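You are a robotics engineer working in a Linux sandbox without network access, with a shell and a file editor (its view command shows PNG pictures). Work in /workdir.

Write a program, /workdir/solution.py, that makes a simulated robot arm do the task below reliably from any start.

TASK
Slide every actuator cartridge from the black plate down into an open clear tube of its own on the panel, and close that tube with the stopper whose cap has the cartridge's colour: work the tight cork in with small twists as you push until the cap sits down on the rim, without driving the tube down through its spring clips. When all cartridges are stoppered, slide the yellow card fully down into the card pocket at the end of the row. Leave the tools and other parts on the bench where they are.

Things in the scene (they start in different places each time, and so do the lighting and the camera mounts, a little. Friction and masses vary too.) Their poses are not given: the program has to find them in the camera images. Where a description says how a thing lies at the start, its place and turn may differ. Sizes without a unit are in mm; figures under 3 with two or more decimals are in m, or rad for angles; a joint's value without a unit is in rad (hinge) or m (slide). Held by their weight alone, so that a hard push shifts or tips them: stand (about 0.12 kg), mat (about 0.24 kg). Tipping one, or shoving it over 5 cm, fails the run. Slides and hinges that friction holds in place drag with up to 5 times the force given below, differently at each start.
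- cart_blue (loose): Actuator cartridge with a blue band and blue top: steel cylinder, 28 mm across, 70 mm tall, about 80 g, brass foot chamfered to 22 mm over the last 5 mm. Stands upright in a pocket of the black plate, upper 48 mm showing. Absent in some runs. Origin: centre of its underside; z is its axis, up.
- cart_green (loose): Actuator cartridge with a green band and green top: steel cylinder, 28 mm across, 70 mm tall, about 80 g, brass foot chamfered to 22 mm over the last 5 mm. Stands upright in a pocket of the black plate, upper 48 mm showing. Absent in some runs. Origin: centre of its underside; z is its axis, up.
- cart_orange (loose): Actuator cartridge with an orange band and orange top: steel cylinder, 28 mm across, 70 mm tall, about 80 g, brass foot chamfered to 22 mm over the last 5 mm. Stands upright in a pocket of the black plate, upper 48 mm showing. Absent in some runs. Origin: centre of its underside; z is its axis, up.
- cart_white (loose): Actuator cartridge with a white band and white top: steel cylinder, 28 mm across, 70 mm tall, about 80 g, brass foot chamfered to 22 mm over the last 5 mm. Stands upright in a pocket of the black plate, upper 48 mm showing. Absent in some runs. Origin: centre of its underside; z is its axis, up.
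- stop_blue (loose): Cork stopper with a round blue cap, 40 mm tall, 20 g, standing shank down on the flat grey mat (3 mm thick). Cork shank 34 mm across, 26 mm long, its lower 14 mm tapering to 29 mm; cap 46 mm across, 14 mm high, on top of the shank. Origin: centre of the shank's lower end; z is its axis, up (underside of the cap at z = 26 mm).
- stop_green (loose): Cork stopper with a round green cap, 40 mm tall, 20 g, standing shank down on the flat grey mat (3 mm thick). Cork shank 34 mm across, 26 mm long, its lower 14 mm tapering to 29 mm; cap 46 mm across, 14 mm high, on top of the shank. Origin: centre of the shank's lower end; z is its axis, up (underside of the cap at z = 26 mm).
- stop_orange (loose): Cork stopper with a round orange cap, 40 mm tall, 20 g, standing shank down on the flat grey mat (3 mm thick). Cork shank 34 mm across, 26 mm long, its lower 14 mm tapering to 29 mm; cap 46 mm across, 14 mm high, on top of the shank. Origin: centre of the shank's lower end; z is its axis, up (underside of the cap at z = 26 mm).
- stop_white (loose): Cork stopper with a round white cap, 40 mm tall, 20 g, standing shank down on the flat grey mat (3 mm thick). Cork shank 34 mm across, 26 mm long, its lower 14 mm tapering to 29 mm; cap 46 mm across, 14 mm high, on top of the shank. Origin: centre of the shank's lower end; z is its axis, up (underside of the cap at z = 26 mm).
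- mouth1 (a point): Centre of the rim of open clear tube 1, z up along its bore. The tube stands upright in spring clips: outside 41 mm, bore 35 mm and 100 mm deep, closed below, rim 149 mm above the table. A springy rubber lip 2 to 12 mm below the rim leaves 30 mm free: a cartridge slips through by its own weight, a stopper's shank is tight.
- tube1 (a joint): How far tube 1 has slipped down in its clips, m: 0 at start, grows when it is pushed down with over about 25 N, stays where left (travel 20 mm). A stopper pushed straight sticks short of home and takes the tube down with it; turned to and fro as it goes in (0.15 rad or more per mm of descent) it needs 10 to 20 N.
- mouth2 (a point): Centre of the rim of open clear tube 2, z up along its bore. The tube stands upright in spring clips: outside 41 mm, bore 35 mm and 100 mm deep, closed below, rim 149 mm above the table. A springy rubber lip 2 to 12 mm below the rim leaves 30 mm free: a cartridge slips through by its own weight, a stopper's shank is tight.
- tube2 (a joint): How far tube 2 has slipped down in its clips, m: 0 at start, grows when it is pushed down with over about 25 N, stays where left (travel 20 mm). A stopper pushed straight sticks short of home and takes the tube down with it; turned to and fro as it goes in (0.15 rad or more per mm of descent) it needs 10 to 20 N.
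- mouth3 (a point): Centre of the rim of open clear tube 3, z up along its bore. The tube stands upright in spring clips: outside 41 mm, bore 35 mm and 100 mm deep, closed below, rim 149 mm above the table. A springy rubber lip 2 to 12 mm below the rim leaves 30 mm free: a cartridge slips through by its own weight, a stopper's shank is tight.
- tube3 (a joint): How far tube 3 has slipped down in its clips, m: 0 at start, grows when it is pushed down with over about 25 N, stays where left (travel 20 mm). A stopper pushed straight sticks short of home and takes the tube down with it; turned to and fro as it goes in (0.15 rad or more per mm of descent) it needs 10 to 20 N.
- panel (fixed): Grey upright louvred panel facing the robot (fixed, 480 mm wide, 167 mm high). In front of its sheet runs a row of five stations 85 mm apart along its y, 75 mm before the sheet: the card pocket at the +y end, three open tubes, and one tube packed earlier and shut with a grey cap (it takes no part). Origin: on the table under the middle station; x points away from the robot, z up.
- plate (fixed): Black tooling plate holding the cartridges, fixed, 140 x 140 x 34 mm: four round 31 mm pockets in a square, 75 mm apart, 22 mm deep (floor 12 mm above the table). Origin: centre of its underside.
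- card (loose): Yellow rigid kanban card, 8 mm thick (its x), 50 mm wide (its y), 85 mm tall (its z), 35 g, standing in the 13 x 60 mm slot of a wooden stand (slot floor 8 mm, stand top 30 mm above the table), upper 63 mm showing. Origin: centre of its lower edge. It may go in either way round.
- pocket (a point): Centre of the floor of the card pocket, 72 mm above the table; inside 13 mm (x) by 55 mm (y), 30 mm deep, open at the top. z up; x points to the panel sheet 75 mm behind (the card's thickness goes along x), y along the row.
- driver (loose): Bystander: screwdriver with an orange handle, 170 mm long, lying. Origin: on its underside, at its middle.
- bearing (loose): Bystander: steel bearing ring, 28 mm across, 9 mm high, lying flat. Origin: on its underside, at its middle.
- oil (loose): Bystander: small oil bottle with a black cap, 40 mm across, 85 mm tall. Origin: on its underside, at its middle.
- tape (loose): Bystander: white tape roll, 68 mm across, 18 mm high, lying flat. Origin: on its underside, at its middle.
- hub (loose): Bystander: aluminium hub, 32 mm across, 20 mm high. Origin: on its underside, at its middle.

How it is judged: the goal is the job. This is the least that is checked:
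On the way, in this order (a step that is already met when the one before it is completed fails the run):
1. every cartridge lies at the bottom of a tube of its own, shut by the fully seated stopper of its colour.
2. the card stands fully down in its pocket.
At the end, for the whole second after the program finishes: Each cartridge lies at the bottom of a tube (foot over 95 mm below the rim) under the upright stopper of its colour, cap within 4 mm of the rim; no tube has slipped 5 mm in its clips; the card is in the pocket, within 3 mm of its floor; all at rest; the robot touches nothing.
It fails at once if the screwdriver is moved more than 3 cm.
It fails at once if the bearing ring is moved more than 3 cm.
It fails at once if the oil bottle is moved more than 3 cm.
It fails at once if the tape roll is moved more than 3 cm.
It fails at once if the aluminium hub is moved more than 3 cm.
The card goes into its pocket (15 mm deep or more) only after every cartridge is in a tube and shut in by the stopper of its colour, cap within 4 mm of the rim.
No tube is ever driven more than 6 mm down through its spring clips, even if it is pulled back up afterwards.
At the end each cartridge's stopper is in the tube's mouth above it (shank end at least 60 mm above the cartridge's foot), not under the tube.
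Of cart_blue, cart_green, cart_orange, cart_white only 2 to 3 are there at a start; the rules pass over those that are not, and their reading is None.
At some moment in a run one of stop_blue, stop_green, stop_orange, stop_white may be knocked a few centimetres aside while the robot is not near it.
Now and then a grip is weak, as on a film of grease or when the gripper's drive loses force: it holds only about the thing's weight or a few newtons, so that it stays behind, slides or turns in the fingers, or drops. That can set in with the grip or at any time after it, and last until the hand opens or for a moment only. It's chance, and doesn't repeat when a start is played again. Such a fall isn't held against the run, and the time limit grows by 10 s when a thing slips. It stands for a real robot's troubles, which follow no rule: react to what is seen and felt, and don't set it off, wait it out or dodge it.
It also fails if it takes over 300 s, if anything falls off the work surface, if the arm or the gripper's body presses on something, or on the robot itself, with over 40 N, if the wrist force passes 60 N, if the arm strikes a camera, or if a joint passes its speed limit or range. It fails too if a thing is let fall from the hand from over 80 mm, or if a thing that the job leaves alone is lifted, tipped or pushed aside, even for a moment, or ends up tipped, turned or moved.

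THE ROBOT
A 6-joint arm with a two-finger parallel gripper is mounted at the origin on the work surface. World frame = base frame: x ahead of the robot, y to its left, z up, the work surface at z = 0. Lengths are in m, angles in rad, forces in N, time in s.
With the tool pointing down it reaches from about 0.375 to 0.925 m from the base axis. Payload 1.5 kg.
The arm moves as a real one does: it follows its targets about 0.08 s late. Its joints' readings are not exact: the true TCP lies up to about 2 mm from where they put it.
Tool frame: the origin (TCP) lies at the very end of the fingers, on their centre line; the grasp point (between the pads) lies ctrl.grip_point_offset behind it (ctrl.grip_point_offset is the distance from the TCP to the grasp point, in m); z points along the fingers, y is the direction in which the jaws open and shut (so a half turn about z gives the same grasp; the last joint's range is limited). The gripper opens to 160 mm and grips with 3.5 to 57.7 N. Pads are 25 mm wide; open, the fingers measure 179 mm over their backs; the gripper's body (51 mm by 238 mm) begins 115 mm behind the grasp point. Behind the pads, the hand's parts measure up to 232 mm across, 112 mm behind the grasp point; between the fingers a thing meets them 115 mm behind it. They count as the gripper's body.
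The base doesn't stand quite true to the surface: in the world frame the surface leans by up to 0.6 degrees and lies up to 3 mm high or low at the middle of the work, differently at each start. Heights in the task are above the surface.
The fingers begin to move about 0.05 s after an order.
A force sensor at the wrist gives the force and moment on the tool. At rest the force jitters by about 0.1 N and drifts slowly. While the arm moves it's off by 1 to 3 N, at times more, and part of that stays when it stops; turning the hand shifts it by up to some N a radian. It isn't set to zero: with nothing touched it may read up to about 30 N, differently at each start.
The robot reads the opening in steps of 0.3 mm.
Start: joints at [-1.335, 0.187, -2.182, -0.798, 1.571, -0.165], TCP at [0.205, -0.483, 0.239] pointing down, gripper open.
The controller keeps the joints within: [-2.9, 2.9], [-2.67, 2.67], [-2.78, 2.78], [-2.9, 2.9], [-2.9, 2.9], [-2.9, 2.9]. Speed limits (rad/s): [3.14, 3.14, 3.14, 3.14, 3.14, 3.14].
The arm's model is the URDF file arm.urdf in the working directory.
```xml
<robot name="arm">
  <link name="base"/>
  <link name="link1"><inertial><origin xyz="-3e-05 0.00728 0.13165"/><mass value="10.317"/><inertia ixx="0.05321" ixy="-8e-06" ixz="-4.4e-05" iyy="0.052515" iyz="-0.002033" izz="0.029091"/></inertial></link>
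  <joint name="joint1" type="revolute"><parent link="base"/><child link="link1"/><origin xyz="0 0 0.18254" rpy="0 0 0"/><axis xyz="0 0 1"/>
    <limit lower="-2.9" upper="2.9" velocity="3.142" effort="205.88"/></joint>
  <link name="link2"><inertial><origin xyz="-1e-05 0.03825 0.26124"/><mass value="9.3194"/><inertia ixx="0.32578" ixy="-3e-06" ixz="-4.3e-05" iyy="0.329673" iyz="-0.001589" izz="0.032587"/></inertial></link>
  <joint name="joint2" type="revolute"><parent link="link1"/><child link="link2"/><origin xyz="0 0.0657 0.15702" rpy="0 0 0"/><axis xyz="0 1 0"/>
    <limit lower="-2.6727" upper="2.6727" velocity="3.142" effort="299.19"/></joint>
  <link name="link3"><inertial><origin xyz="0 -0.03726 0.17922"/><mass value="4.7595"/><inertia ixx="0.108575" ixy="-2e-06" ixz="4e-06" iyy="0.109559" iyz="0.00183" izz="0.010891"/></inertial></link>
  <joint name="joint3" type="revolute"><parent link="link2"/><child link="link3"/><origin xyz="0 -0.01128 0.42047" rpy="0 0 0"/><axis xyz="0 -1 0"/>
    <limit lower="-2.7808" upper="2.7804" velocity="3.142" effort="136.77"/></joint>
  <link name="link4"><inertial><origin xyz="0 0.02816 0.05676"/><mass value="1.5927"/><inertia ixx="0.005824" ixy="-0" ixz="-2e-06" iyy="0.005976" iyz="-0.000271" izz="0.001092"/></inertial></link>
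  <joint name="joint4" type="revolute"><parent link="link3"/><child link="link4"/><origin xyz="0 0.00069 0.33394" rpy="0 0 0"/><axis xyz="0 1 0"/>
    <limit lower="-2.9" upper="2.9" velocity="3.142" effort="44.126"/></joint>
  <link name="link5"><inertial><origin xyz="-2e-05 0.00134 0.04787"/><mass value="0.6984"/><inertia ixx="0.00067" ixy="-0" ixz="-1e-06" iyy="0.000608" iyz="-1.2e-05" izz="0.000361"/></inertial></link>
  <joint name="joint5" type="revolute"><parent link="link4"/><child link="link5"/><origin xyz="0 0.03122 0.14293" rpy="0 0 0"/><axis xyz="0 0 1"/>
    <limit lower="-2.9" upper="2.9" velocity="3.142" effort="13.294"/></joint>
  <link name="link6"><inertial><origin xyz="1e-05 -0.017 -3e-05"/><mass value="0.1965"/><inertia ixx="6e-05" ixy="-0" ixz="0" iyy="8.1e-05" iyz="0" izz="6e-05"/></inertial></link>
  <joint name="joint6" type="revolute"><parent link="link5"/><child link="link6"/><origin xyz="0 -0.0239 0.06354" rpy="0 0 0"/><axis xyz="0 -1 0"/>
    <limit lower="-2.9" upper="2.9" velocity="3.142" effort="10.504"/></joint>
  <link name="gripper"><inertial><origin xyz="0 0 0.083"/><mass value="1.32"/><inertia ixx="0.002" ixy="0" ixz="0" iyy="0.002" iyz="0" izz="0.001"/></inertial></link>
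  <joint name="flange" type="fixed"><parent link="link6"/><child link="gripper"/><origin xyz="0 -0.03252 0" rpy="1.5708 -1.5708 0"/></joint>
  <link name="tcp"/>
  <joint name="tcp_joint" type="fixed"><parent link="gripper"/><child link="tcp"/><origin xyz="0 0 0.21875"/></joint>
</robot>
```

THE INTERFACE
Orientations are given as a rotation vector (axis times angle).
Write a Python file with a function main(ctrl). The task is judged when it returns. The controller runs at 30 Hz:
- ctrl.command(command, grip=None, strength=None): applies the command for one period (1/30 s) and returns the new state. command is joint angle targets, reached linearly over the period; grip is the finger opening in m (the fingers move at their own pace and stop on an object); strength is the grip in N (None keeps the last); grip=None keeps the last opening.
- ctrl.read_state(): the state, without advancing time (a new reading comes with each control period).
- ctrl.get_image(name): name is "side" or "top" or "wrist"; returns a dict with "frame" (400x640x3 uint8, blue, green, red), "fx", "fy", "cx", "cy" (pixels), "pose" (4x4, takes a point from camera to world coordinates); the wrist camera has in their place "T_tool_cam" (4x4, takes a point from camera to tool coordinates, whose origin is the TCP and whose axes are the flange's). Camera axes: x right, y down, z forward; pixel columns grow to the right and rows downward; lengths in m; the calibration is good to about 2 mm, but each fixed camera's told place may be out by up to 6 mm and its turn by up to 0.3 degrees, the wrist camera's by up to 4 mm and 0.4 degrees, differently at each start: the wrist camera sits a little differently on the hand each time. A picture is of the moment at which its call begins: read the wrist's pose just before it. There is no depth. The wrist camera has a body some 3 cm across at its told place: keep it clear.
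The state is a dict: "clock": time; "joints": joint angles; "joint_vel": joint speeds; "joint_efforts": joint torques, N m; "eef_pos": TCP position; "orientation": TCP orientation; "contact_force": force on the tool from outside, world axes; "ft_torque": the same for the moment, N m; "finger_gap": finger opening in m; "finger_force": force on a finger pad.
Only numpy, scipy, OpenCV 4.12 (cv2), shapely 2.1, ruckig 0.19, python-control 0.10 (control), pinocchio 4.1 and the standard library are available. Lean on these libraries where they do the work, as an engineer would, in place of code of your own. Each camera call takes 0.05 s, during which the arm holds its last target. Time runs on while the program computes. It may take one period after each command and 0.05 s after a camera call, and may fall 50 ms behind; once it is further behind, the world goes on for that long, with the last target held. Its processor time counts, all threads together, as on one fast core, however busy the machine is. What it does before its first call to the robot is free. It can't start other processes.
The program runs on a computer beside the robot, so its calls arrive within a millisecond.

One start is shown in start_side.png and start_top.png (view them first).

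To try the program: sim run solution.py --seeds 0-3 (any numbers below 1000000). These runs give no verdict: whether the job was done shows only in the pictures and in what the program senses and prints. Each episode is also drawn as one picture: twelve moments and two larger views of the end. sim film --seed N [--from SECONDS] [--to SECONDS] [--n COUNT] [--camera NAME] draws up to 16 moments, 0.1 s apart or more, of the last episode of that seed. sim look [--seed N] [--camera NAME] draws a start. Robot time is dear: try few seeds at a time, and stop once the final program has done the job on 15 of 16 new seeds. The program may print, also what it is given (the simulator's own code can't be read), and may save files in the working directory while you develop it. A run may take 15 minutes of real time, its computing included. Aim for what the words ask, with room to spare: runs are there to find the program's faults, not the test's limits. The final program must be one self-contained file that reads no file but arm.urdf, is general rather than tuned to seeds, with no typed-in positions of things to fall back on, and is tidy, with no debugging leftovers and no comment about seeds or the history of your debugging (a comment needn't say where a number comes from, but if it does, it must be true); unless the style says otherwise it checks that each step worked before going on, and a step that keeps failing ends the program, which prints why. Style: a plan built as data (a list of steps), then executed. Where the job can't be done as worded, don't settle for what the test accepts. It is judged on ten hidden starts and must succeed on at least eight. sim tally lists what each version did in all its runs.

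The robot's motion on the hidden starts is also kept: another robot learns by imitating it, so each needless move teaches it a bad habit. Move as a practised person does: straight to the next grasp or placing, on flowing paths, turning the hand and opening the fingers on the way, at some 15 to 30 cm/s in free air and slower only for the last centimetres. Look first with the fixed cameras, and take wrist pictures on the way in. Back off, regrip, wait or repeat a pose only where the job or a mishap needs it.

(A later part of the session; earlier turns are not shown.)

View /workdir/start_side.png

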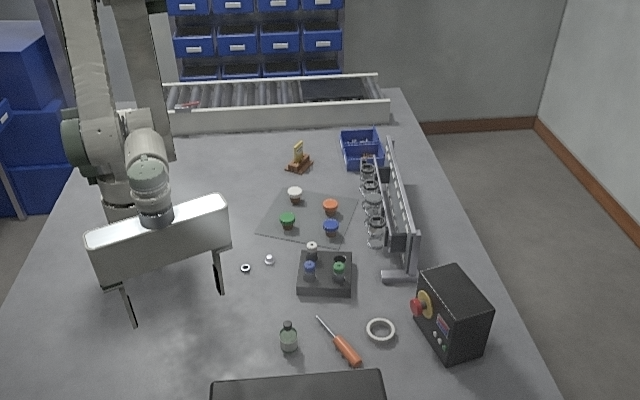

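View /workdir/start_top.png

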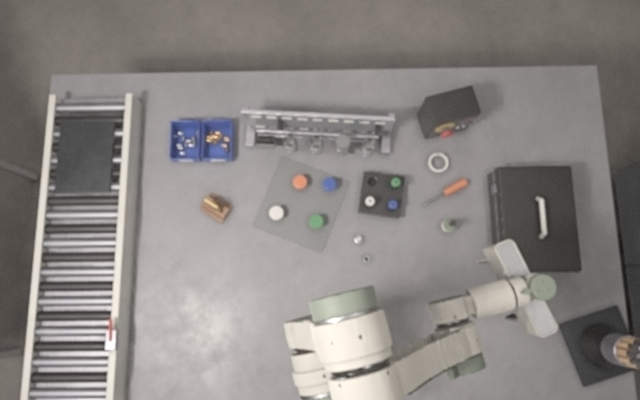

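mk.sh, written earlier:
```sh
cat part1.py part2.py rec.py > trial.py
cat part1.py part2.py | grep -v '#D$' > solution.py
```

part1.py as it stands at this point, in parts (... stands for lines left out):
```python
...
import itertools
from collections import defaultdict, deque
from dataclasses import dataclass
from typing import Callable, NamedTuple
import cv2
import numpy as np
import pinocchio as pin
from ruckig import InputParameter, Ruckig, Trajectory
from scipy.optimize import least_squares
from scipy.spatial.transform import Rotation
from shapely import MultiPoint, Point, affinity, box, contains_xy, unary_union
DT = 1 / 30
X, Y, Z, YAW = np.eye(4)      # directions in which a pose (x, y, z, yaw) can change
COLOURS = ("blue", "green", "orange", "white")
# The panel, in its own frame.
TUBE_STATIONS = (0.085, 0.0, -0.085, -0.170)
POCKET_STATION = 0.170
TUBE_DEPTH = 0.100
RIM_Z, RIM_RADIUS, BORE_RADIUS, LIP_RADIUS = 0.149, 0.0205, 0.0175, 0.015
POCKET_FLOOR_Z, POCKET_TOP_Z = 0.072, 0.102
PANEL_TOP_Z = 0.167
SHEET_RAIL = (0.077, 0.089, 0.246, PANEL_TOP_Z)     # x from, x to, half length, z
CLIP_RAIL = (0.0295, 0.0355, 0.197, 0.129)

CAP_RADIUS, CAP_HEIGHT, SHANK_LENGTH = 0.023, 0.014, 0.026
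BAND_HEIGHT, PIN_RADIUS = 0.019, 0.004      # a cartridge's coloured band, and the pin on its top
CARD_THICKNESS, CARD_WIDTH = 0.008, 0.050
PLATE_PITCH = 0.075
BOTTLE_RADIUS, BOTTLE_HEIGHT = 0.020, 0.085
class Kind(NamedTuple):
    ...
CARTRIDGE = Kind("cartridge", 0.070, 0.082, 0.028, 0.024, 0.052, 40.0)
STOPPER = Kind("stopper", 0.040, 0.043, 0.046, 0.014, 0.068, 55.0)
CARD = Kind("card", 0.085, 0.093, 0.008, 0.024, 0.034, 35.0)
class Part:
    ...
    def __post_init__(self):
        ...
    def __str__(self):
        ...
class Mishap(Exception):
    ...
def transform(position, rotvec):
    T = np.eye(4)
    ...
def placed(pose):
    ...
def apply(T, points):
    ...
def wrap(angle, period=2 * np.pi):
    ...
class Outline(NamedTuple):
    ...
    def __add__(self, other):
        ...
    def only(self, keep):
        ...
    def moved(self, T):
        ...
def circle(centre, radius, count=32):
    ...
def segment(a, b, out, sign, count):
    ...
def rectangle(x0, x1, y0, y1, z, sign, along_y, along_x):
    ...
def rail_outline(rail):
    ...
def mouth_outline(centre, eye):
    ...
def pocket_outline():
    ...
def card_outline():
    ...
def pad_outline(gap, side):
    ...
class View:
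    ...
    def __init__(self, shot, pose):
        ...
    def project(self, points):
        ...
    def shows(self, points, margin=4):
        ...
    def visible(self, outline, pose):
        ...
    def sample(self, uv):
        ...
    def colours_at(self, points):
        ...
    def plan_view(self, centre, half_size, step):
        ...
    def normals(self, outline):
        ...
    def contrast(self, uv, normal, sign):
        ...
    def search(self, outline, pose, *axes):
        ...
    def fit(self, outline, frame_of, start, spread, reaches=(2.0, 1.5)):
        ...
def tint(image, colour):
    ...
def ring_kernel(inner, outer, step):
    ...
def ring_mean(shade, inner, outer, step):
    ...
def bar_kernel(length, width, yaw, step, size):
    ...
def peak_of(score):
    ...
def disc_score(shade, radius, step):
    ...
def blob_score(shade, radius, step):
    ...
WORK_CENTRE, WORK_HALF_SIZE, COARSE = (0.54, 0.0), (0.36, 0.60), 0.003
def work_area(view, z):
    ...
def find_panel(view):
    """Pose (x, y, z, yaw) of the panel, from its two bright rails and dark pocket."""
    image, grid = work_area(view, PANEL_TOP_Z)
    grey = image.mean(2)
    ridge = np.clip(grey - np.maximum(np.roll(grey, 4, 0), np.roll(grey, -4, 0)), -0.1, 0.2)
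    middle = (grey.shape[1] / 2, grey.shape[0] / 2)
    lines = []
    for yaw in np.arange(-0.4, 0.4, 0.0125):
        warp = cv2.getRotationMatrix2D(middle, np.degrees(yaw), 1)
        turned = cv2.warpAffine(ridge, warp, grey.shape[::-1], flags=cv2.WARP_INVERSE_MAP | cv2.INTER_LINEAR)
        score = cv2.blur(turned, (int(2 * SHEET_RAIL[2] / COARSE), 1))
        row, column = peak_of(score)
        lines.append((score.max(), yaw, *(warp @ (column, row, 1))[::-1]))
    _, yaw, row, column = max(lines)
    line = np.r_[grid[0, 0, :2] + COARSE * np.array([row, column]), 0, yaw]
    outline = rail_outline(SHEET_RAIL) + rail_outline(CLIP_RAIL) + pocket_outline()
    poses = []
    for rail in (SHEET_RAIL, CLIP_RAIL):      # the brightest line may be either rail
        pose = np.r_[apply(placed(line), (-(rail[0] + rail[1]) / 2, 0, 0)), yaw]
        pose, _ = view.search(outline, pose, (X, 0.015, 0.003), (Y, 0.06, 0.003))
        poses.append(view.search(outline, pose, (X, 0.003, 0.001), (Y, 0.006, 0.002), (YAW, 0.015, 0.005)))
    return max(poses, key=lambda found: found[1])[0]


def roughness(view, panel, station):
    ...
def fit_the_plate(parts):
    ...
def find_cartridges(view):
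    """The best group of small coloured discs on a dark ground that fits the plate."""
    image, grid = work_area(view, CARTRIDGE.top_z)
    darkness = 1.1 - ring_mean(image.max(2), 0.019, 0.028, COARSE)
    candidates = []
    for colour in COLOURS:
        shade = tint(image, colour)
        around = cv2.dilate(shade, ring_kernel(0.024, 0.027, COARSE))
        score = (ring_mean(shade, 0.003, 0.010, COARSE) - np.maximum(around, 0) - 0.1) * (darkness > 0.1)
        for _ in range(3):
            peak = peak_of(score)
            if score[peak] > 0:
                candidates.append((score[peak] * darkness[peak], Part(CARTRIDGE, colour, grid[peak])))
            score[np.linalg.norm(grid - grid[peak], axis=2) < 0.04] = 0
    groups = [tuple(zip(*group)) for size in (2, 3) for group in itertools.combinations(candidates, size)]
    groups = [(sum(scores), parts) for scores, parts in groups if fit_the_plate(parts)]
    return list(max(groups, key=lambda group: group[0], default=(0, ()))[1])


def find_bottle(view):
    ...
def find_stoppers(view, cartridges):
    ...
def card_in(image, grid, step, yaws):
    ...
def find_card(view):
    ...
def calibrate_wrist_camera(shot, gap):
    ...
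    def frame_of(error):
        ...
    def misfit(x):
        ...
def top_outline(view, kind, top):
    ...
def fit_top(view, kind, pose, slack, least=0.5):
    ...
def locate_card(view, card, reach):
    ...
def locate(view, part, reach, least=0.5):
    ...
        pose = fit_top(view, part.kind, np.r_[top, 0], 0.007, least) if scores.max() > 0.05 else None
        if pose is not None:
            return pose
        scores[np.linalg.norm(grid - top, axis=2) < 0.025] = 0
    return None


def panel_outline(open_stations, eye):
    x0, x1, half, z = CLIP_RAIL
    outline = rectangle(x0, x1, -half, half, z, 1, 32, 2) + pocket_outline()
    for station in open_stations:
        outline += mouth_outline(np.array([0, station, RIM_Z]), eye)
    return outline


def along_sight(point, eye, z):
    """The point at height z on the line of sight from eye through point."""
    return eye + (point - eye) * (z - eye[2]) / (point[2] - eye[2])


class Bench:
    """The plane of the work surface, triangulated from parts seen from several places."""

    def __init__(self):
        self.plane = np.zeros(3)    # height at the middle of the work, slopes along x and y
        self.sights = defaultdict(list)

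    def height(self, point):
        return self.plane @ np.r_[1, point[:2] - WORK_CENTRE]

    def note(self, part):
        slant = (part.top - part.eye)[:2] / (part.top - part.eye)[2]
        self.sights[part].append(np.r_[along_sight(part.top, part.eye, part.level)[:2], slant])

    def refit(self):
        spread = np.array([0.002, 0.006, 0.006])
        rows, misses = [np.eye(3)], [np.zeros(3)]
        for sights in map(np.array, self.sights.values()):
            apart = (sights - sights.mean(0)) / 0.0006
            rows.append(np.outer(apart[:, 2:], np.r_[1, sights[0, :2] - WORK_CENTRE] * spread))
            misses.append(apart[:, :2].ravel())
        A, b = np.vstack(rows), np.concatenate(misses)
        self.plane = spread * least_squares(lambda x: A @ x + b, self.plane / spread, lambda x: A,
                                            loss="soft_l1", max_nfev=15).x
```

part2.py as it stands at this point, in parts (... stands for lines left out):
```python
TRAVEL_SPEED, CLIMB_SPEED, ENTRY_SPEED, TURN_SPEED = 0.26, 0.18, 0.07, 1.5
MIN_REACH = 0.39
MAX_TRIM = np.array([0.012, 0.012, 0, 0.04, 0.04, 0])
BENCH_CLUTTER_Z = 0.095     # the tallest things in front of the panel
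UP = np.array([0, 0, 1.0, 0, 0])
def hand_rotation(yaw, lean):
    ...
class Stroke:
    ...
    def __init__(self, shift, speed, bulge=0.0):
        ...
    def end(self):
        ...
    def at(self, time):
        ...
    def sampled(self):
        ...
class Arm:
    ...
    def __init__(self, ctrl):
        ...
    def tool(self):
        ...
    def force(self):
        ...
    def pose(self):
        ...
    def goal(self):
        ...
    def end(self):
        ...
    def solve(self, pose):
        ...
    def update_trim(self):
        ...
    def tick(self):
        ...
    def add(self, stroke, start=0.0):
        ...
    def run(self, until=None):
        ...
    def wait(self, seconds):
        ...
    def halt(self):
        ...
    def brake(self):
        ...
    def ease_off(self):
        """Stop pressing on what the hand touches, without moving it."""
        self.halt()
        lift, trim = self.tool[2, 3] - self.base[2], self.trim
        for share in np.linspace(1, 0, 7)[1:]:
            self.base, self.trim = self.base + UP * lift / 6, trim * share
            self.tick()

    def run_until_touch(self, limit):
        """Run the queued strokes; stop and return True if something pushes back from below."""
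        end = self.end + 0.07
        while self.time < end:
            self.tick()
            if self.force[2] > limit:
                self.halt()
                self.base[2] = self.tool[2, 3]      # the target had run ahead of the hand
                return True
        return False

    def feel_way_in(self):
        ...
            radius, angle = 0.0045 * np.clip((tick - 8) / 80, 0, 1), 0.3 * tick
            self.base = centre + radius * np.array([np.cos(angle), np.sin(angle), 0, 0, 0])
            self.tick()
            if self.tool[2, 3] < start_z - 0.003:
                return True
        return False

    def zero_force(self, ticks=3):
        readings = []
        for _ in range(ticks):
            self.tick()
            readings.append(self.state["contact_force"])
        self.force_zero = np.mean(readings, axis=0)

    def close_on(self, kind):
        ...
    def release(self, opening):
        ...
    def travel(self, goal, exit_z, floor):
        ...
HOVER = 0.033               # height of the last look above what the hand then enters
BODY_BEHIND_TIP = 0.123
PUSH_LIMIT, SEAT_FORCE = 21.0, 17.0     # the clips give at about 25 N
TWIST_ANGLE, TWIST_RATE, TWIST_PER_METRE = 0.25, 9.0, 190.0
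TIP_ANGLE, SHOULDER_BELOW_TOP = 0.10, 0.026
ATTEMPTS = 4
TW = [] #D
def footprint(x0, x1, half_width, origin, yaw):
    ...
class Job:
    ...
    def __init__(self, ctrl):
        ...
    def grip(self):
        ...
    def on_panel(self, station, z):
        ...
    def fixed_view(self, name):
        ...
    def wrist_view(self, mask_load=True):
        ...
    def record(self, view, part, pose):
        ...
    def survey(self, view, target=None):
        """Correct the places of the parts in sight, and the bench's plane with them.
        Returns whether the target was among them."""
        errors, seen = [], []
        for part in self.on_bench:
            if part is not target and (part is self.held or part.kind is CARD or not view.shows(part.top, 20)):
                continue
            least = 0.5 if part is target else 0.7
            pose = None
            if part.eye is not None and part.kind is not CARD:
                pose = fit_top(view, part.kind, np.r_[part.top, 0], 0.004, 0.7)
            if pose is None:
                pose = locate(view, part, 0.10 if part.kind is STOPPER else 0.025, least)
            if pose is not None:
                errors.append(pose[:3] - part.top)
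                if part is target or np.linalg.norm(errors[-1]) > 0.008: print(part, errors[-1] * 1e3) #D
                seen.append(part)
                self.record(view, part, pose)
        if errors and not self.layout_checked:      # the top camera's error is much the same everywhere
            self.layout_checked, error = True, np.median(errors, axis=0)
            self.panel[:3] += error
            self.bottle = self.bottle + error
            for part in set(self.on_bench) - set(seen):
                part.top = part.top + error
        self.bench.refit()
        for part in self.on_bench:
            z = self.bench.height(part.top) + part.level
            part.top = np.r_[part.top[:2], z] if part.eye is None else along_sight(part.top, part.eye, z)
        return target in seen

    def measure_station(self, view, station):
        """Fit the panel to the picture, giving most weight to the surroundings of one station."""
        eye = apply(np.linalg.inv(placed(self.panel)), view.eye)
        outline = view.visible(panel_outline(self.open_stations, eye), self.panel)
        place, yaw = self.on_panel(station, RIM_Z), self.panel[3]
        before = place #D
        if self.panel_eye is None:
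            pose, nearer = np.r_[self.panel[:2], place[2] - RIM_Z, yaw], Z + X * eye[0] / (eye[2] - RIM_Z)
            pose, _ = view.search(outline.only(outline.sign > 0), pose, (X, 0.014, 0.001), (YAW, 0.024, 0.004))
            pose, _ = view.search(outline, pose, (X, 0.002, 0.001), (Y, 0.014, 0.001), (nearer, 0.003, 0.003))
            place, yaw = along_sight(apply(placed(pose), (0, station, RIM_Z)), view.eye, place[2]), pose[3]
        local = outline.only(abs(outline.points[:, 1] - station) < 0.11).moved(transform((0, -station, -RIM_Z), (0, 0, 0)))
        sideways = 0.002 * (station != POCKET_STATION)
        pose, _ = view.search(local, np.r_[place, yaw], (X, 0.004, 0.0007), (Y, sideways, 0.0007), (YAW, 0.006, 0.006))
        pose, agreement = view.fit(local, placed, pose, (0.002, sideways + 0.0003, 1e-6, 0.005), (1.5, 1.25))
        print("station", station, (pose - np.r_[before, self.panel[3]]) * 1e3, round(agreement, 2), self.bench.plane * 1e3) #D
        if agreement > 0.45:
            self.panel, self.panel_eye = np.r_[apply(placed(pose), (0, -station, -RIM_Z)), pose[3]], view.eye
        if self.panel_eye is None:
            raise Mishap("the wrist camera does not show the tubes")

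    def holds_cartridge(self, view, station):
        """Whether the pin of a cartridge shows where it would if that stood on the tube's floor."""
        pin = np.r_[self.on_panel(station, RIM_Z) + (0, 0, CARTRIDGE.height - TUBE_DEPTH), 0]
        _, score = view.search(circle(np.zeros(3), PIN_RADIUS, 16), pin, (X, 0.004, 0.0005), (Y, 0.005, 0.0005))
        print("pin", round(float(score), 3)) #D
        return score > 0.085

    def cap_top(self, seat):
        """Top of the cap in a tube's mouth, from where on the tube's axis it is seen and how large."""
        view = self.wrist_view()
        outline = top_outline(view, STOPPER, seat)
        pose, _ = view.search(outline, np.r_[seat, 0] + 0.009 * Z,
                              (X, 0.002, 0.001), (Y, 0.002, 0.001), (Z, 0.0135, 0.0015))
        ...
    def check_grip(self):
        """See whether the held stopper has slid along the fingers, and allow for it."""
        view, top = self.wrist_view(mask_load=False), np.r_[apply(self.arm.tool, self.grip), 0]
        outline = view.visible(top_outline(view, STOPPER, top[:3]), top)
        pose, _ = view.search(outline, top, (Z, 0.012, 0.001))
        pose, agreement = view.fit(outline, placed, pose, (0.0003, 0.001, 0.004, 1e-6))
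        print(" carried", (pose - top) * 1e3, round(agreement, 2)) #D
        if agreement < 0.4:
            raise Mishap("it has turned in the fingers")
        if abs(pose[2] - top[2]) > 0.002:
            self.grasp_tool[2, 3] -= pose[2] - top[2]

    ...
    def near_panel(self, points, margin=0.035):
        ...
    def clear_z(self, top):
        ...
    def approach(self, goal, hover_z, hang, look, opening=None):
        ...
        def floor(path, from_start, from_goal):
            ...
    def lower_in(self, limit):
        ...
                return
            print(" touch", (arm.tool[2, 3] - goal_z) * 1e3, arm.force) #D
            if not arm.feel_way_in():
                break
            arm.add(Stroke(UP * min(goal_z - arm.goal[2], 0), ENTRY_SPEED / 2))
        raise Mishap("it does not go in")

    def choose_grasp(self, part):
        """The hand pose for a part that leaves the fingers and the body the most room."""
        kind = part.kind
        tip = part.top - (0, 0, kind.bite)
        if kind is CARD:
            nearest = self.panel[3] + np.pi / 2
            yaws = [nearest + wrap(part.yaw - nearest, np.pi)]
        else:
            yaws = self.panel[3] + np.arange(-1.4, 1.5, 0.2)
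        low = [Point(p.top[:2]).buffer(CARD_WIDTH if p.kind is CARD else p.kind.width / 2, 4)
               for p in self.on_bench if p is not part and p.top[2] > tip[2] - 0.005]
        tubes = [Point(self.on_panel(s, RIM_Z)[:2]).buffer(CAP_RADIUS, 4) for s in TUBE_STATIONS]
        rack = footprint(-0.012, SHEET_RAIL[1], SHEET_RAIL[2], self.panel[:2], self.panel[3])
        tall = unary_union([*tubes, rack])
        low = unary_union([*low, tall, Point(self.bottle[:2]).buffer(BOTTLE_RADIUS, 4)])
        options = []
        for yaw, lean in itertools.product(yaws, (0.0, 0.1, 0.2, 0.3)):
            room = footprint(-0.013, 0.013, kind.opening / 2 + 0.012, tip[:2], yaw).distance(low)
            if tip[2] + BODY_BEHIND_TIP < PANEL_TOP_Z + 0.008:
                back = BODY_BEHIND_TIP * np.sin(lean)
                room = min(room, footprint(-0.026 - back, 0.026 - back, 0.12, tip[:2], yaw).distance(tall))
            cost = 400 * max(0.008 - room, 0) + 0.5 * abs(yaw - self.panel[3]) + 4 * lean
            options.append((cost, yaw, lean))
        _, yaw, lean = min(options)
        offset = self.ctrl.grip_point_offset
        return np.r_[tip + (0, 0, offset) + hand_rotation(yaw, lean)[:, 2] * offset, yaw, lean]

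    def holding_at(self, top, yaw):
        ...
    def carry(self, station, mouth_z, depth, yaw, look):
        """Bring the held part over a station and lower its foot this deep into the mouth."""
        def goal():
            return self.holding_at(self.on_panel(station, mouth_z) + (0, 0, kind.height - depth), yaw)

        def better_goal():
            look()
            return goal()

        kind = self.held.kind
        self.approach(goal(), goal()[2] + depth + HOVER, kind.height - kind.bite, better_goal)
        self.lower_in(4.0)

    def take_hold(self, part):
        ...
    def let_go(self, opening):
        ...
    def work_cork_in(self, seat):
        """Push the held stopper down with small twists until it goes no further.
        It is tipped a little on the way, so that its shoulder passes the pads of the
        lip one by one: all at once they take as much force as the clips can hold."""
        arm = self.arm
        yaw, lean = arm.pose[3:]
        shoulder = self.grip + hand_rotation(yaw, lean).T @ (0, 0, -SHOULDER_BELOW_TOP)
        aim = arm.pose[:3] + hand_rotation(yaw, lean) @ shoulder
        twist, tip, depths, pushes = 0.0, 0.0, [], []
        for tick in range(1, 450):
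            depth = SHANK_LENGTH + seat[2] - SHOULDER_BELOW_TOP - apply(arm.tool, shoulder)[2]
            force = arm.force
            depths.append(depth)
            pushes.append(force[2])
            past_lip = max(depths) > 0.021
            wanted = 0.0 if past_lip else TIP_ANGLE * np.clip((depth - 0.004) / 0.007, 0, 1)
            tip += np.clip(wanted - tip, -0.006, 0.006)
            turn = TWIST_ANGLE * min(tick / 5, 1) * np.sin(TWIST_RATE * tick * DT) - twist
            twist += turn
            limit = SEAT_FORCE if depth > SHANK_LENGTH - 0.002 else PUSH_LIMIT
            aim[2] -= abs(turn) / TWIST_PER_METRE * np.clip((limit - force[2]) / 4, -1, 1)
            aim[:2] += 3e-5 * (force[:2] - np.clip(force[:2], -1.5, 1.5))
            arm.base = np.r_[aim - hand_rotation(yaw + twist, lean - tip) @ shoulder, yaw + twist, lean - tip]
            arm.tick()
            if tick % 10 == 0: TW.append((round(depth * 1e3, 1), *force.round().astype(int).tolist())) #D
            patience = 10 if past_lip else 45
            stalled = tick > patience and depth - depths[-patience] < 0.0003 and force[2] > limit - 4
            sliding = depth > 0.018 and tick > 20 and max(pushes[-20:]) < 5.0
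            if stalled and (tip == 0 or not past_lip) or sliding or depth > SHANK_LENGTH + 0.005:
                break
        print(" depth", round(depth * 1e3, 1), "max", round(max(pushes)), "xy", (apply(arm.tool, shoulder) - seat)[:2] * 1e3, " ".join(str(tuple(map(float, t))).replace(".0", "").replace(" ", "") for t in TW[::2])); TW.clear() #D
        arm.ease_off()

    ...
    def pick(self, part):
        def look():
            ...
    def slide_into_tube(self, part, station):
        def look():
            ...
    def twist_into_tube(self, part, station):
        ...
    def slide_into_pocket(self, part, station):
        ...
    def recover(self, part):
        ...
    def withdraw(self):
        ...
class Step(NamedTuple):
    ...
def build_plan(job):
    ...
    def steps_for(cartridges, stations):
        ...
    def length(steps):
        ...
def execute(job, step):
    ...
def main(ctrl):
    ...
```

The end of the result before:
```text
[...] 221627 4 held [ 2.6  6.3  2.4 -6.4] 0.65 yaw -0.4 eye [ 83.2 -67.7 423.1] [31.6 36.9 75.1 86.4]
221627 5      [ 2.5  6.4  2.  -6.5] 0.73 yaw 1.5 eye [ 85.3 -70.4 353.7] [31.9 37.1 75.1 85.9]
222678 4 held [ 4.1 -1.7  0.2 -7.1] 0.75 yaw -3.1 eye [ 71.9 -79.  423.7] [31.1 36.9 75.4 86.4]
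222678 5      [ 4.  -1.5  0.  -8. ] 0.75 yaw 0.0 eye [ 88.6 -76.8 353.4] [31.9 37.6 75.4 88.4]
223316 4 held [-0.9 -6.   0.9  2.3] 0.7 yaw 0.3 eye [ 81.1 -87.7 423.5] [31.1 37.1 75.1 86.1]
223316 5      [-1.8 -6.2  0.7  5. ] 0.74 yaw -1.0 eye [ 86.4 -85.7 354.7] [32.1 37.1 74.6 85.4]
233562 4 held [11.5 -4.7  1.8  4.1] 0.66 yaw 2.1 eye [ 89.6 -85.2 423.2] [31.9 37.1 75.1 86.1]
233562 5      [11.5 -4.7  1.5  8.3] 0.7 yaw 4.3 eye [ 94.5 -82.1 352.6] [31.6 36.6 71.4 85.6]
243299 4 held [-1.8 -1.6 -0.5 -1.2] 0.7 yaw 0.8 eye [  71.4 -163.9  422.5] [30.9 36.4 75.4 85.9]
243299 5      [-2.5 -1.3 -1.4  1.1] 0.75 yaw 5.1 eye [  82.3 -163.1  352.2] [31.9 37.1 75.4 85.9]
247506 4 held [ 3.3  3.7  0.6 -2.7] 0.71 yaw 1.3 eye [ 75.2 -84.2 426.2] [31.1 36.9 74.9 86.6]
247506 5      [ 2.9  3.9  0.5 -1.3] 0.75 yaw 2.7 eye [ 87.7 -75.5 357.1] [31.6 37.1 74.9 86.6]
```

```bash
cd /workdir && cp part1.py old1.py && cp part2.py old2.py && python3 - <<'E'
import re
a=open('part1.py').read(); b=open('part2.py').read()
a=a.replace("SHEET_RAIL = (0.077, 0.089,","SHEET_RAIL = (0.075, 0.086,").replace("CLIP_RAIL = (0.0295, 0.0355,","CLIP_RAIL = (0.0315, 0.037,")
i=a.index("def panel_outline"); j=a.index("def along_sight")
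a=a[:i]+'''def panel_outline(open_stations, eye):
    outline = rail_outline(SHEET_RAIL) + rail_outline(CLIP_RAIL) + pocket_outline()
    for station in open_stations:
        outline += mouth_outline(np.array([0, station, RIM_Z]), eye)
    return outline


'''+a[j:]
a=a.replace('''    outline = rail_outline(SHEET_RAIL) + rail_outline(CLIP_RAIL) + pocket_outline()
    poses = []''','''    outline = panel_outline((), view.eye)
    poses = []''')
i=a.index("class Bench")
a=a[:i]+'''class Bench:
    """The plane of the work surface, from the heights at which the tubes are seen and
    from where the lines of sight to each part cross."""
    SPREAD = np.array([0.002, 0.006, 0.006])    # height at the middle of the work, slopes along x and y

    def __init__(self):
        self.plane = np.zeros(3)
        self.heights, self.sights = [], defaultdict(list)

    @staticmethod
    def terms(point):
        return np.r_[1, point[:2] - WORK_CENTRE]

    def height(self, point):
        return self.plane @ self.terms(point)

    def note(self, part):
        slant = (part.top - part.eye)[:2] / (part.top - part.eye)[2]
        self.sights[part].append(np.r_[along_sight(part.top, part.eye, part.level)[:2], slant])

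    def refit(self):
        rows, misses = [np.diag(1 / self.SPREAD)], [np.zeros(3)]
        for point in self.heights:
            rows.append(self.terms(point) / 0.0007)
            misses.append([-point[2] / 0.0007])
        for sights in map(np.array, self.sights.values()):
            apart = (sights - sights.mean(0)) / 0.0006
            rows.append(np.outer(apart[:, 2:], self.terms(sights[0])))
            misses.append(apart[:, :2].ravel())
        A, b = np.vstack(rows) * self.SPREAD, np.concatenate(misses)
        self.plane = self.SPREAD * least_squares(lambda x: A @ x + b, np.zeros(3), lambda x: A,
                                                 loss="soft_l1", max_nfev=15).x
'''
b=b.replace('''        self.bench.refit()
        for part in self.on_bench:
            z = self.bench.height(part.top) + part.level
            part.top = np.r_[part.top[:2], z] if part.eye is None else along_sight(part.top, part.eye, z)
        return target in seen
''','''        self.level_parts()
        return target in seen

    def level_parts(self):
        self.bench.refit()
        for part in self.on_bench:
            z = self.bench.height(part.top) + part.level
            part.top = np.r_[part.top[:2], z] if part.eye is None else along_sight(part.top, part.eye, z)
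''')
i=b.index("    def measure_station"); j=b.index("    def holds_cartridge")
b=b[:i]+'''    def measure_station(self, view, station):
        """Fit the panel to the picture.  The spacing of the open tubes tells their height."""
        def frame_of(value):
            return placed(value) @ transform((0, 0, 0), (value[4], 0, 0))

        eye = apply(np.linalg.inv(placed(self.panel)), view.eye)
        outline = view.visible(panel_outline(self.open_stations, eye), self.panel)
        outline = outline.moved(transform((0, -station, -RIM_Z), (0, 0, 0)))
        pose = np.r_[self.on_panel(station, RIM_Z), self.panel[3]]
        before = pose #D
        if self.panel_eye is None:
            nearer = np.r_[(view.eye - pose[:3]) / (view.eye - pose[:3])[2], 0]
            pose, _ = view.search(outline.only(outline.sign > 0), pose, (X, 0.014, 0.001), (YAW, 0.024, 0.003))
            pose, _ = view.search(outline, pose, (X, 0.002, 0.001), (Y, 0.014, 0.001), (nearer, 0.004, 0.002))
        else:
            pose, _ = view.search(outline, pose, (X, 0.003, 0.001), (Y, 0.002, 0.001), (YAW, 0.006, 0.003))
        spaced = len(self.open_stations) > 1
        spread = (0.002, 0.0015, 0.002 if spaced else 0.0005, 0.004, 0.005)
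        value, agreement = view.fit(outline, frame_of, np.r_[pose, 0], spread, (1.5, 1.25, 1.25))
        if agreement > 0.45:
            self.panel, self.panel_eye = np.r_[apply(placed(value), (0, -station, -RIM_Z)), value[3]], view.eye
            if spaced:
                self.bench.heights.append(value[:3] - (0, 0, RIM_Z))
                self.level_parts()
        print("station", station, (value - np.r_[before, 0]) * 1e3, round(agreement, 2), self.bench.plane * 1e3, round((self.bench.height(value) - value[2] + RIM_Z) * 1e3, 1)) #D
        if self.panel_eye is None:
            raise Mishap("the wrist camera does not show the tubes")

'''+b[j:]
i=b.index("    def run_until_touch"); j=b.index("    def zero_force")
b=b[:i]+'''    def give_way(self, rate):
        """The sideways step by which the hand yields to the force on it."""
        return rate * (self.force[:2] - np.clip(self.force[:2], -1.5, 1.5))

    def run_until_touch(self, limit):
        """Run the queued strokes; stop and return True if something pushes back from below."""
        end = self.end + 0.07
        while self.time < end:
            self.base = self.base + np.r_[self.give_way(6e-5), 0, 0, 0]
            self.tick()
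            if self.force[2] > limit:
                self.halt()
                self.base[2] = self.tool[2, 3] - 0.002      # the target had run ahead of the hand
                return True
        return False

    def feel_way_down(self, goal_z):
        """Press on lightly and yield sideways; where the held part sticks, circle to find its hole."""
        centre, lowest, stuck = self.base.copy(), self.tool[2, 3], 0
        while stuck < 110:
            if self.tool[2, 3] < goal_z + 0.002:
                return True
            if self.tool[2, 3] < lowest - 0.002:
                centre[:2] = self.tool[:2, 3] if stuck > 10 else centre[:2]
                lowest, stuck = self.tool[2, 3], 0
            stuck += 1
            centre[:2] += self.give_way(8e-5)
            centre[2] += np.clip(1.5e-4 * (self.force[2] - 6.0), -0.001, 0.001)
            centre[2] = max(centre[2], goal_z - 0.002)
            radius, angle = 0.0045 * np.clip((stuck - 10) / 80, 0, 1), 0.3 * stuck
            self.base = centre + radius * np.array([np.cos(angle), np.sin(angle), 0, 0, 0])
            self.tick()
        return False

'''+b[j:]
i=b.index("        for _ in range(3):\n            if not arm.run_until_touch"); j=b.index("    def choose_grasp")
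b=b[:i]+'''        if arm.run_until_touch(limit):
            print(" touch", (arm.tool[2, 3] - goal_z) * 1e3, arm.force); xy = arm.tool[:2, 3] #D
            if not arm.feel_way_down(goal_z):
                raise Mishap("it does not go in")
            print(" felt", (arm.tool[:2, 3] - xy) * 1e3) #D

'''+b[j:]
b=b.replace("self.lower_in(4.0)","self.lower_in(5.0)").replace("aim[:2] += 3e-5 * (force[:2] - np.clip(force[:2], -1.5, 1.5))","aim[:2] += arm.give_way(3e-5)")
b=b.replace("if abs(pose[2] - top[2]) > 0.002:","if abs(pose[2] - top[2]) > 0.0035:")
open('part1.py','w').write(a); open('part2.py','w').write(b)
E
sh mk.sh; python3 t6.py | tail -32
python3 - <<'E'
import pickle,glob,numpy as np
for f in sorted(glob.glob('/workdir/runs/*.pkl')):
    S,log=pickle.load(open(f,'rb')); ff=np.array([l[2]['finger_force'] for l in log]); g=np.array([l[1] if l[1] is not None else 1 for l in log])
    idx=np.flatnonzero(np.diff((g==0).astype(int))); print(f[-10:],[ (round(ff[a+15:b].min()),round(ff[a+15:b].max())) for a,b in zip(idx[::2],idx[1::2]) if b>a+16])
E
```

```bash
cd /workdir && time sim run trial.py --seeds 17-20 2>&1
```

```text
199657.pkl [(40, 40), (55, 55), (40, 40), (21, 55), (35, 35)]
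203651.pkl [(40, 40), (55, 55), (40, 40), (55, 55), (40, 40), (55, 55), (35, 35)]
205939.pkl []
207710.pkl [(40, 40), (55, 55), (40, 40), (55, 55), (40, 40), (55, 55)]
207869.pkl [(9, 40), (55, 55), (40, 40), (55, 55), (35, 35)]
212713.pkl [(40, 40), (55, 55), (40, 40), (55, 55), (40, 40), (55, 55), (35, 35)]
221627.pkl [(40, 40), (7, 55), (40, 40), (55, 55), (35, 35)]
222678.pkl [(40, 40), (55, 55), (40, 40), (8, 55), (35, 35)]
223316.pkl [(40, 40), (10, 55), (40, 40), (55, 55), (35, 35)]
233562.pkl [(40, 40), (55, 55), (14, 14), (55, 55), (35, 35)]
243299.pkl [(40, 40), (55, 55), (40, 40), (55, 55), (40, 40), (55, 55), (35, 37)]
247506.pkl [(40, 40), (55, 55), (40, 40), (2, 55), (40, 40), (2, 55), (35, 35)]
```

```text
seed 17: ran (45.5 s, 0.1 s of it while the program computed)
  peaks (forces smoothed over 0.04 s; joint_speed as a share of its limit): {'wrist_N': 20.25, 'joint_speed': 0.76}
  printed:
    [2.1 #2] orange cartridge [ 8.96 -8.38  0.  ]
    [2.1 #2] white cartridge [ 9.03 -8.46 -0.  ]
    [3.5 #3]  close [ 0.2   0.13 -0.  ] [-0.  0.]
    [5.7 #4] station -0.085 [ 2.13  3.45  2.11 -1.03  3.14] 0.69 [ 1.5   1.87 -0.43] -0.2
    [7.2 #5] station -0.085 [-0.32  0.18 -1.12  0.09  7.4 ] 0.71 [ 0.94  1.35 -0.26] 0.5
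    [7.2 #5] pin 0.118
    [9.5 #6] orange stopper [-4.75  2.17  0.  ]
    [10.2 #7]  close [ 0.3  -0.32  0.  ] [-0.  0.]
    [12.8 #8]  carried [0.67 0.03 2.68 0.  ] 0.84
    [18.3 #8]  depth 29.6 max 21 xy [-0.37 -0.36] (2.6,0,0,1) (8.8,1,-1,1) (12.7,-2,-2,4) (15.7,-3,-1,10) (18.7,-2,0,13) (21.8,3,0,10) (27.3,3,0,9)
    [18.8 #9]  seated [0.99 0.36 1.43] 0.92
    [20.5 #10] white cartridge [-0.48  0.51 -0.  ]
    [21.4 #11]  close [-0.09 -0.03 -0.  ] [-0.  0.]
    [23.8 #12] station 0.085 [-1.31  1.21  0.21  0.07 -8.41] 0.72 [1.18 1.76 2.01] -0.1
    [25.3 #13] station 0.085 [-0.3  -0.11 -0.01  0.36 -0.93] 0.72 [1.18 1.76 2.  ] 0.0
    [25.3 #13] pin 0.12
    [27.0 #14] white stopper [1.04 0.52 0.  ]
    [27.8 #15]  close [-0.29 -0.23  0.  ] [-0.  0.]
    [29.8 #16]  carried [ 0.93  0.53  1.97 -0.  ] 0.82
    [35.0 #16]  depth 27.7 max 20 xy [-0.33 -0.74] (2.6,0,0,0) (8.6,-1,0,1) (12.4,-2,-3,6) (15.2,0,-2,11) (17.8,-1,-1,18) (22.9,2,1,11) (27.7,-1,2,16)
    [35.4 #17]  seated [ 0.28 -0.2   1.27] 0.81
    [37.9 #18] yellow card [-2.9   2.27 -0.  ]
    [38.8 #19]  close [-0.14 -0.62 -0.  ] [1.15 0.  ]
    [41.4 #20] station 0.17 [-0.43 -2.02  0.02 -5.59 -0.18] 0.52 [1.22 1.36 1.27] -0.0
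    [42.9 #20] card True [ 0.11  0.44 -2.09] [-0.87 -0.07  4.1 ]
    [43.4 #21]  card seen [-0.28  1.43  0.  ]
    [44.2 #21] Done: every cartridge is stoppered and the card is in its pocket.
    rec 233562
seed 18: ran (64.54 s, 0.17 s of it while the program computed)
  peaks (forces smoothed over 0.04 s; joint_speed as a share of its limit): {'wrist_N': 20.21, 'joint_speed': 0.77}
  printed:
    [3.4 #2] blue cartridge [-1.17 -2.06  0.  ]
    [4.3 #3]  close [-1.22 -0.29 -0.  ] [-0.  0.]
    [6.8 #4] station -0.085 [ 4.44  0.79  2.15 -1.83  4.54] 0.76 [ 2.32  0.71 -0.23] -0.1
    [8.3 #5] station -0.085 [-0.32  0.08  0.17 -0.03  4.23] 0.79 [ 2.42  0.48 -0.78] -0.1
    [8.3 #5] pin 0.111
    [10.1 #6] blue stopper [-1.18 -0.89  0.  ]
    [10.9 #7]  close [-0.29 -0.06  0.  ] [-0.  0.]
    [13.0 #8]  carried [ 0.47  0.17  0.98 -0.  ] 0.97
    [18.2 #8]  depth 27.1 max 20 xy [ 0.23 -0.44] (2.6,0,0,0) (8.1,1,0,0) (11.8,-1,-1,6) (14.4,-1,-1,12) (17.3,-2,0,17) (22.5,2,0,10) (27.1,-3,2,18)
    [18.6 #9]  seated [ 0.94 -0.03  0.61] 0.92
    [20.7 #10] white cartridge [-0.1   0.49 -0.  ]
    [21.7 #11]  close [-0.57 -0.16 -0.  ] [-0.  0.]
    [24.3 #12] station -0.17 [ 1.18  0.06 -0.34 -0.41  4.46] 0.78 [2.44 1.3  1.66] 0.2
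    [25.8 #13] station -0.17 [-0.59 -0.03 -1.15  0.15  3.52] 0.68 [2.38 1.45 2.85] 0.9
    [25.8 #13] pin 0.12
    [27.7 #14] white stopper [ 0.06 -1.32  0.  ]
    [28.5 #15]  close [-0.57  0.13  0.  ] [-0.  0.]
    [30.6 #16]  carried [ 0.83  0.07  1.61 -0.  ] 0.87
    [36.2 #16]  depth 28.5 max 20 xy [-0.17 -0.28] (2.5,0,0,1) (8.6,-1,0,1) (13.1,-4,0,8) (15.2,-1,0,11) (18.2,1,0,13) (20.9,4,-2,8) (26.8,3,-1,11)
    [36.7 #17]  seated [-0.08 -0.66  0.63] 0.85
    [38.9 #18] green cartridge [ 0.32 -0.85 -0.  ]
    [39.8 #19]  close [-0.42 -0.21 -0.  ] [-0.  0.]
    [41.9 #20] station 0.085 [-2.62  3.18 -0.67  1.15 -1.44] 0.88 [2.11 5.62 5.64] 0.7
    [43.4 #21] station 0.085 [-0.64 -0.4  -0.64  0.51  2.87] 0.87 [2.11 5.62 5.64] 0.6
    [43.4 #21] pin 0.12
    [45.3 #22] green stopper [-25.23 -39.95  -0.  ]
    [46.8 #23]  close [-1.48  0.03  0.  ] [0.2 0. ]
    [49.1 #24]  carried [ 1.38  0.22  2.53 -0.  ] 0.77
    [54.5 #24]  depth 27.5 max 20 xy [ 0.47 -0.43] (2.5,0,0,1) (7.7,3,0,1) (11.2,4,0,3) (14.8,1,-1,12) (17.5,-2,-1,19) (22.1,1,0,12) (27,0,1,11)
    [54.9 #25]  seated [ 1.66 -0.49  2.96] 0.83
    [57.2 #26] yellow card [-1.73  2.8  -0.  ]
    [58.2 #27]  close [ 0.42 -1.2  -0.  ] [1.95 0.  ]
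    [60.5 #28] station 0.17 [-0.93  1.15 -1.08 -5.29  0.13] 0.7 [2.1  5.74 5.7 ] 1.1
    [61.9 #28] card True [-0.13  0.06  0.64] [-2.54  1.14  5.4 ]
    [62.4 #29]  card seen [-0.07 -0.38 -0.  ]
    [63.2 #29] Done: every cartridge is stoppered and the card is in its pocket.
    rec 205939
seed 19: ran (44.74 s, 0.11 s of it while the program computed)
  peaks (forces smoothed over 0.04 s; joint_speed as a share of its limit): {'wrist_N': 20.29, 'joint_speed': 0.74}
  printed:
    [2.0 #2] orange cartridge [-3.99 -6.79 -0.  ]
    [2.0 #2] white cartridge [ -2.2  -10.28  -0.  ]
    [2.9 #3]  close [-0.2  -0.32 -0.  ] [-0.  0.]
    [5.2 #4] station -0.085 [ 3.47  2.53  0.7  -3.18  2.23] 0.75 [ 0.59  0.61 -0.31] -0.1
    [6.7 #5] station -0.085 [-0.83 -0.38 -0.91 -0.49  8.47] 0.77 [ 0.22  0.17 -0.17] 0.5
    [6.7 #5] pin 0.12
    [8.5 #6] orange stopper [-1.14  3.88 -0.  ]
    [9.3 #7]  close [-0.25 -0.29  0.  ] [-0.  0.]
    [11.4 #8]  carried [ 0.07  0.05  1.6  -0.  ] 0.89
    [16.4 #8]  depth 26.4 max 20 xy [ 1.05 -0.41] (2.6,0,0,0) (7.3,4,0,1) (10.8,2,-1,6) (13.9,0,0,13) (16.9,1,1,15) (23.6,0,1,14) (26.4,-7,1,19)
    [16.8 #9]  seated [1.   0.16 1.68] 0.71
    [19.0 #10] white cartridge [ 1.29 -0.6  -0.  ]
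    [19.9 #11]  close [-0.43  0.13 -0.  ] [-0.  0.]
    [22.8 #12] station 0.085 [-1.6   1.48 -1.   -0.8   4.02] 0.82 [-0.34  2.05  0.54] 0.3
    [24.3 #13] station 0.085 [-0.45 -0.72  0.48  2.    2.18] 0.78 [0.11 1.14 3.16] -0.2
    [24.3 #13] pin 0.12
    [26.1 #14] white stopper [-34.53 -16.06   0.  ]
    [27.5 #15]  close [-0.31 -0.57  0.  ] [-0.  0.]
    [29.5 #16]  carried [ 0.57 -0.14  1.66  0.  ] 0.92
    [34.5 #16]  depth 27.0 max 22 xy [ 0.58 -0.52] (2.6,0,0,0) (8.2,1,0,0) (11.8,-2,-2,7) (14.7,-1,-1,12) (17.4,-3,0,19) (23.8,1,2,10) (27,-7,1,22)
    [35.0 #17]  seated [ 0.14 -0.01  0.51] 0.85
    [37.3 #18] yellow card [-0.94  5.76 -0.  ]
    [38.2 #19]  close [-0.01 -1.63 -0.  ] [2. 0.]
    [40.8 #20] station 0.17 [-0.25 -1.47 -0.37 -6.12  0.13] 0.59 [0.05 1.4  2.77] 0.4
    [42.2 #20] card True [-0.16  0.35  0.12] [-1.56 -2.07  6.09]
    [42.6 #21]  card seen [-0.38  0.62  0.  ]
    [43.4 #21] Done: every cartridge is stoppered and the card is in its pocket.
    rec 223316
seed 20: ran (45.97 s, 0.17 s of it while the program computed)
  peaks (forces smoothed over 0.04 s; joint_speed as a share of its limit): {'wrist_N': 18.94, 'joint_speed': 0.78}
  printed:
    [2.0 #2] green cartridge [1.   8.05 0.  ]
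    [2.0 #2] white cartridge [ 1.2   8.82 -0.  ]
    [3.0 #3]  close [-0.66 -0.25 -0.  ] [-0.  0.]
    [5.0 #4] station -0.085 [  2.1   -2.95   2.06 -10.    -7.02] 0.68 [ 2.06  0.72 -2.12] -0.1
    [6.5 #5] station -0.085 [-0.15  0.04 -0.31  0.68 -5.41] 0.73 [ 1.92  0.65 -2.06] 0.2
    [6.5 #5] pin 0.12
    [8.9 #6] white stopper [-4.93 -0.03 -0.  ]
    [9.7 #7]  close [ 0.11 -0.14 -0.  ] [-0.  0.]
    [12.2 #8]  carried [0.05 0.19 0.14 0.  ] 0.84
    [17.0 #8]  depth 25.4 max 19 xy [ 1.12 -0.15] (2.8,0,1,0) (7.4,2,0,1) (10.8,2,0,9) (13.9,0,0,14) (17.7,3,0,11) (24.4,-1,1,13)
    [17.4 #9]  seated [0.31 0.14 0.22] 0.88
    [19.1 #10] green cartridge [0.19 0.88 0.  ]
    [20.1 #11]  close [-0.26 -0.12  0.  ] [-0.  0.]
    [22.2 #12] station 0.0 [-0.67  0.15 -0.87 -0.66 -5.83] 0.77 [ 1.78 -0.79 -2.6 ] 0.6
    [23.7 #13] station 0.0 [-0.28 -0.11 -0.46 -0.03 -6.95] 0.71 [ 1.7  -1.41 -2.67] 0.3
    [23.7 #13] pin 0.12
    [26.2 #14] green stopper [ 2.14  1.63 -0.  ]
    [27.0 #15]  close [ 0.31 -0.24  0.  ] [-0.  0.]
    [29.8 #16]  carried [-0.06  0.04  0.26  0.  ] 0.79
    [34.6 #16]  depth 25.0 max 20 xy [ 0.97 -0.29] (2.8,0,0,1) (7.4,2,-1,1) (10.7,1,-1,9) (13.9,0,0,15) (17.8,4,-1,12) (24,0,0,14)
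    [35.0 #17]  seated [1.21 0.67 2.16] 0.75
    [38.0 #18] yellow card [-1.52  3.71 -0.  ]
    [39.0 #19]  close [-0.1  -0.48 -0.  ] [2.05 0.  ]
    [41.8 #20] station 0.17 [-0.94 -1.67 -2.46 -1.78 21.76] 0.61 [ 1.53 -0.85 -3.9 ] 2.5
    [43.3 #20] card True [-0.03  0.44 -2.2 ] [-3.65  0.18 10.02]
    [43.8 #21]  card seen [-0.2  -1.34 -0.  ]
    [44.6 #21] Done: every cartridge is stoppered and the card is in its pocket.
    rec 221627
seed 17 drawn, picture: /workdir/pics/film_57_17.png
seed 18 drawn, picture: /workdir/pics/film_57_18.png
seed 19 drawn, picture: /workdir/pics/film_57_19.png
seed 20 drawn, picture: /workdir/pics/film_57_20.png
4 run

real	5m28.148s
user	0m0.058s
sys	0m0.024s
```

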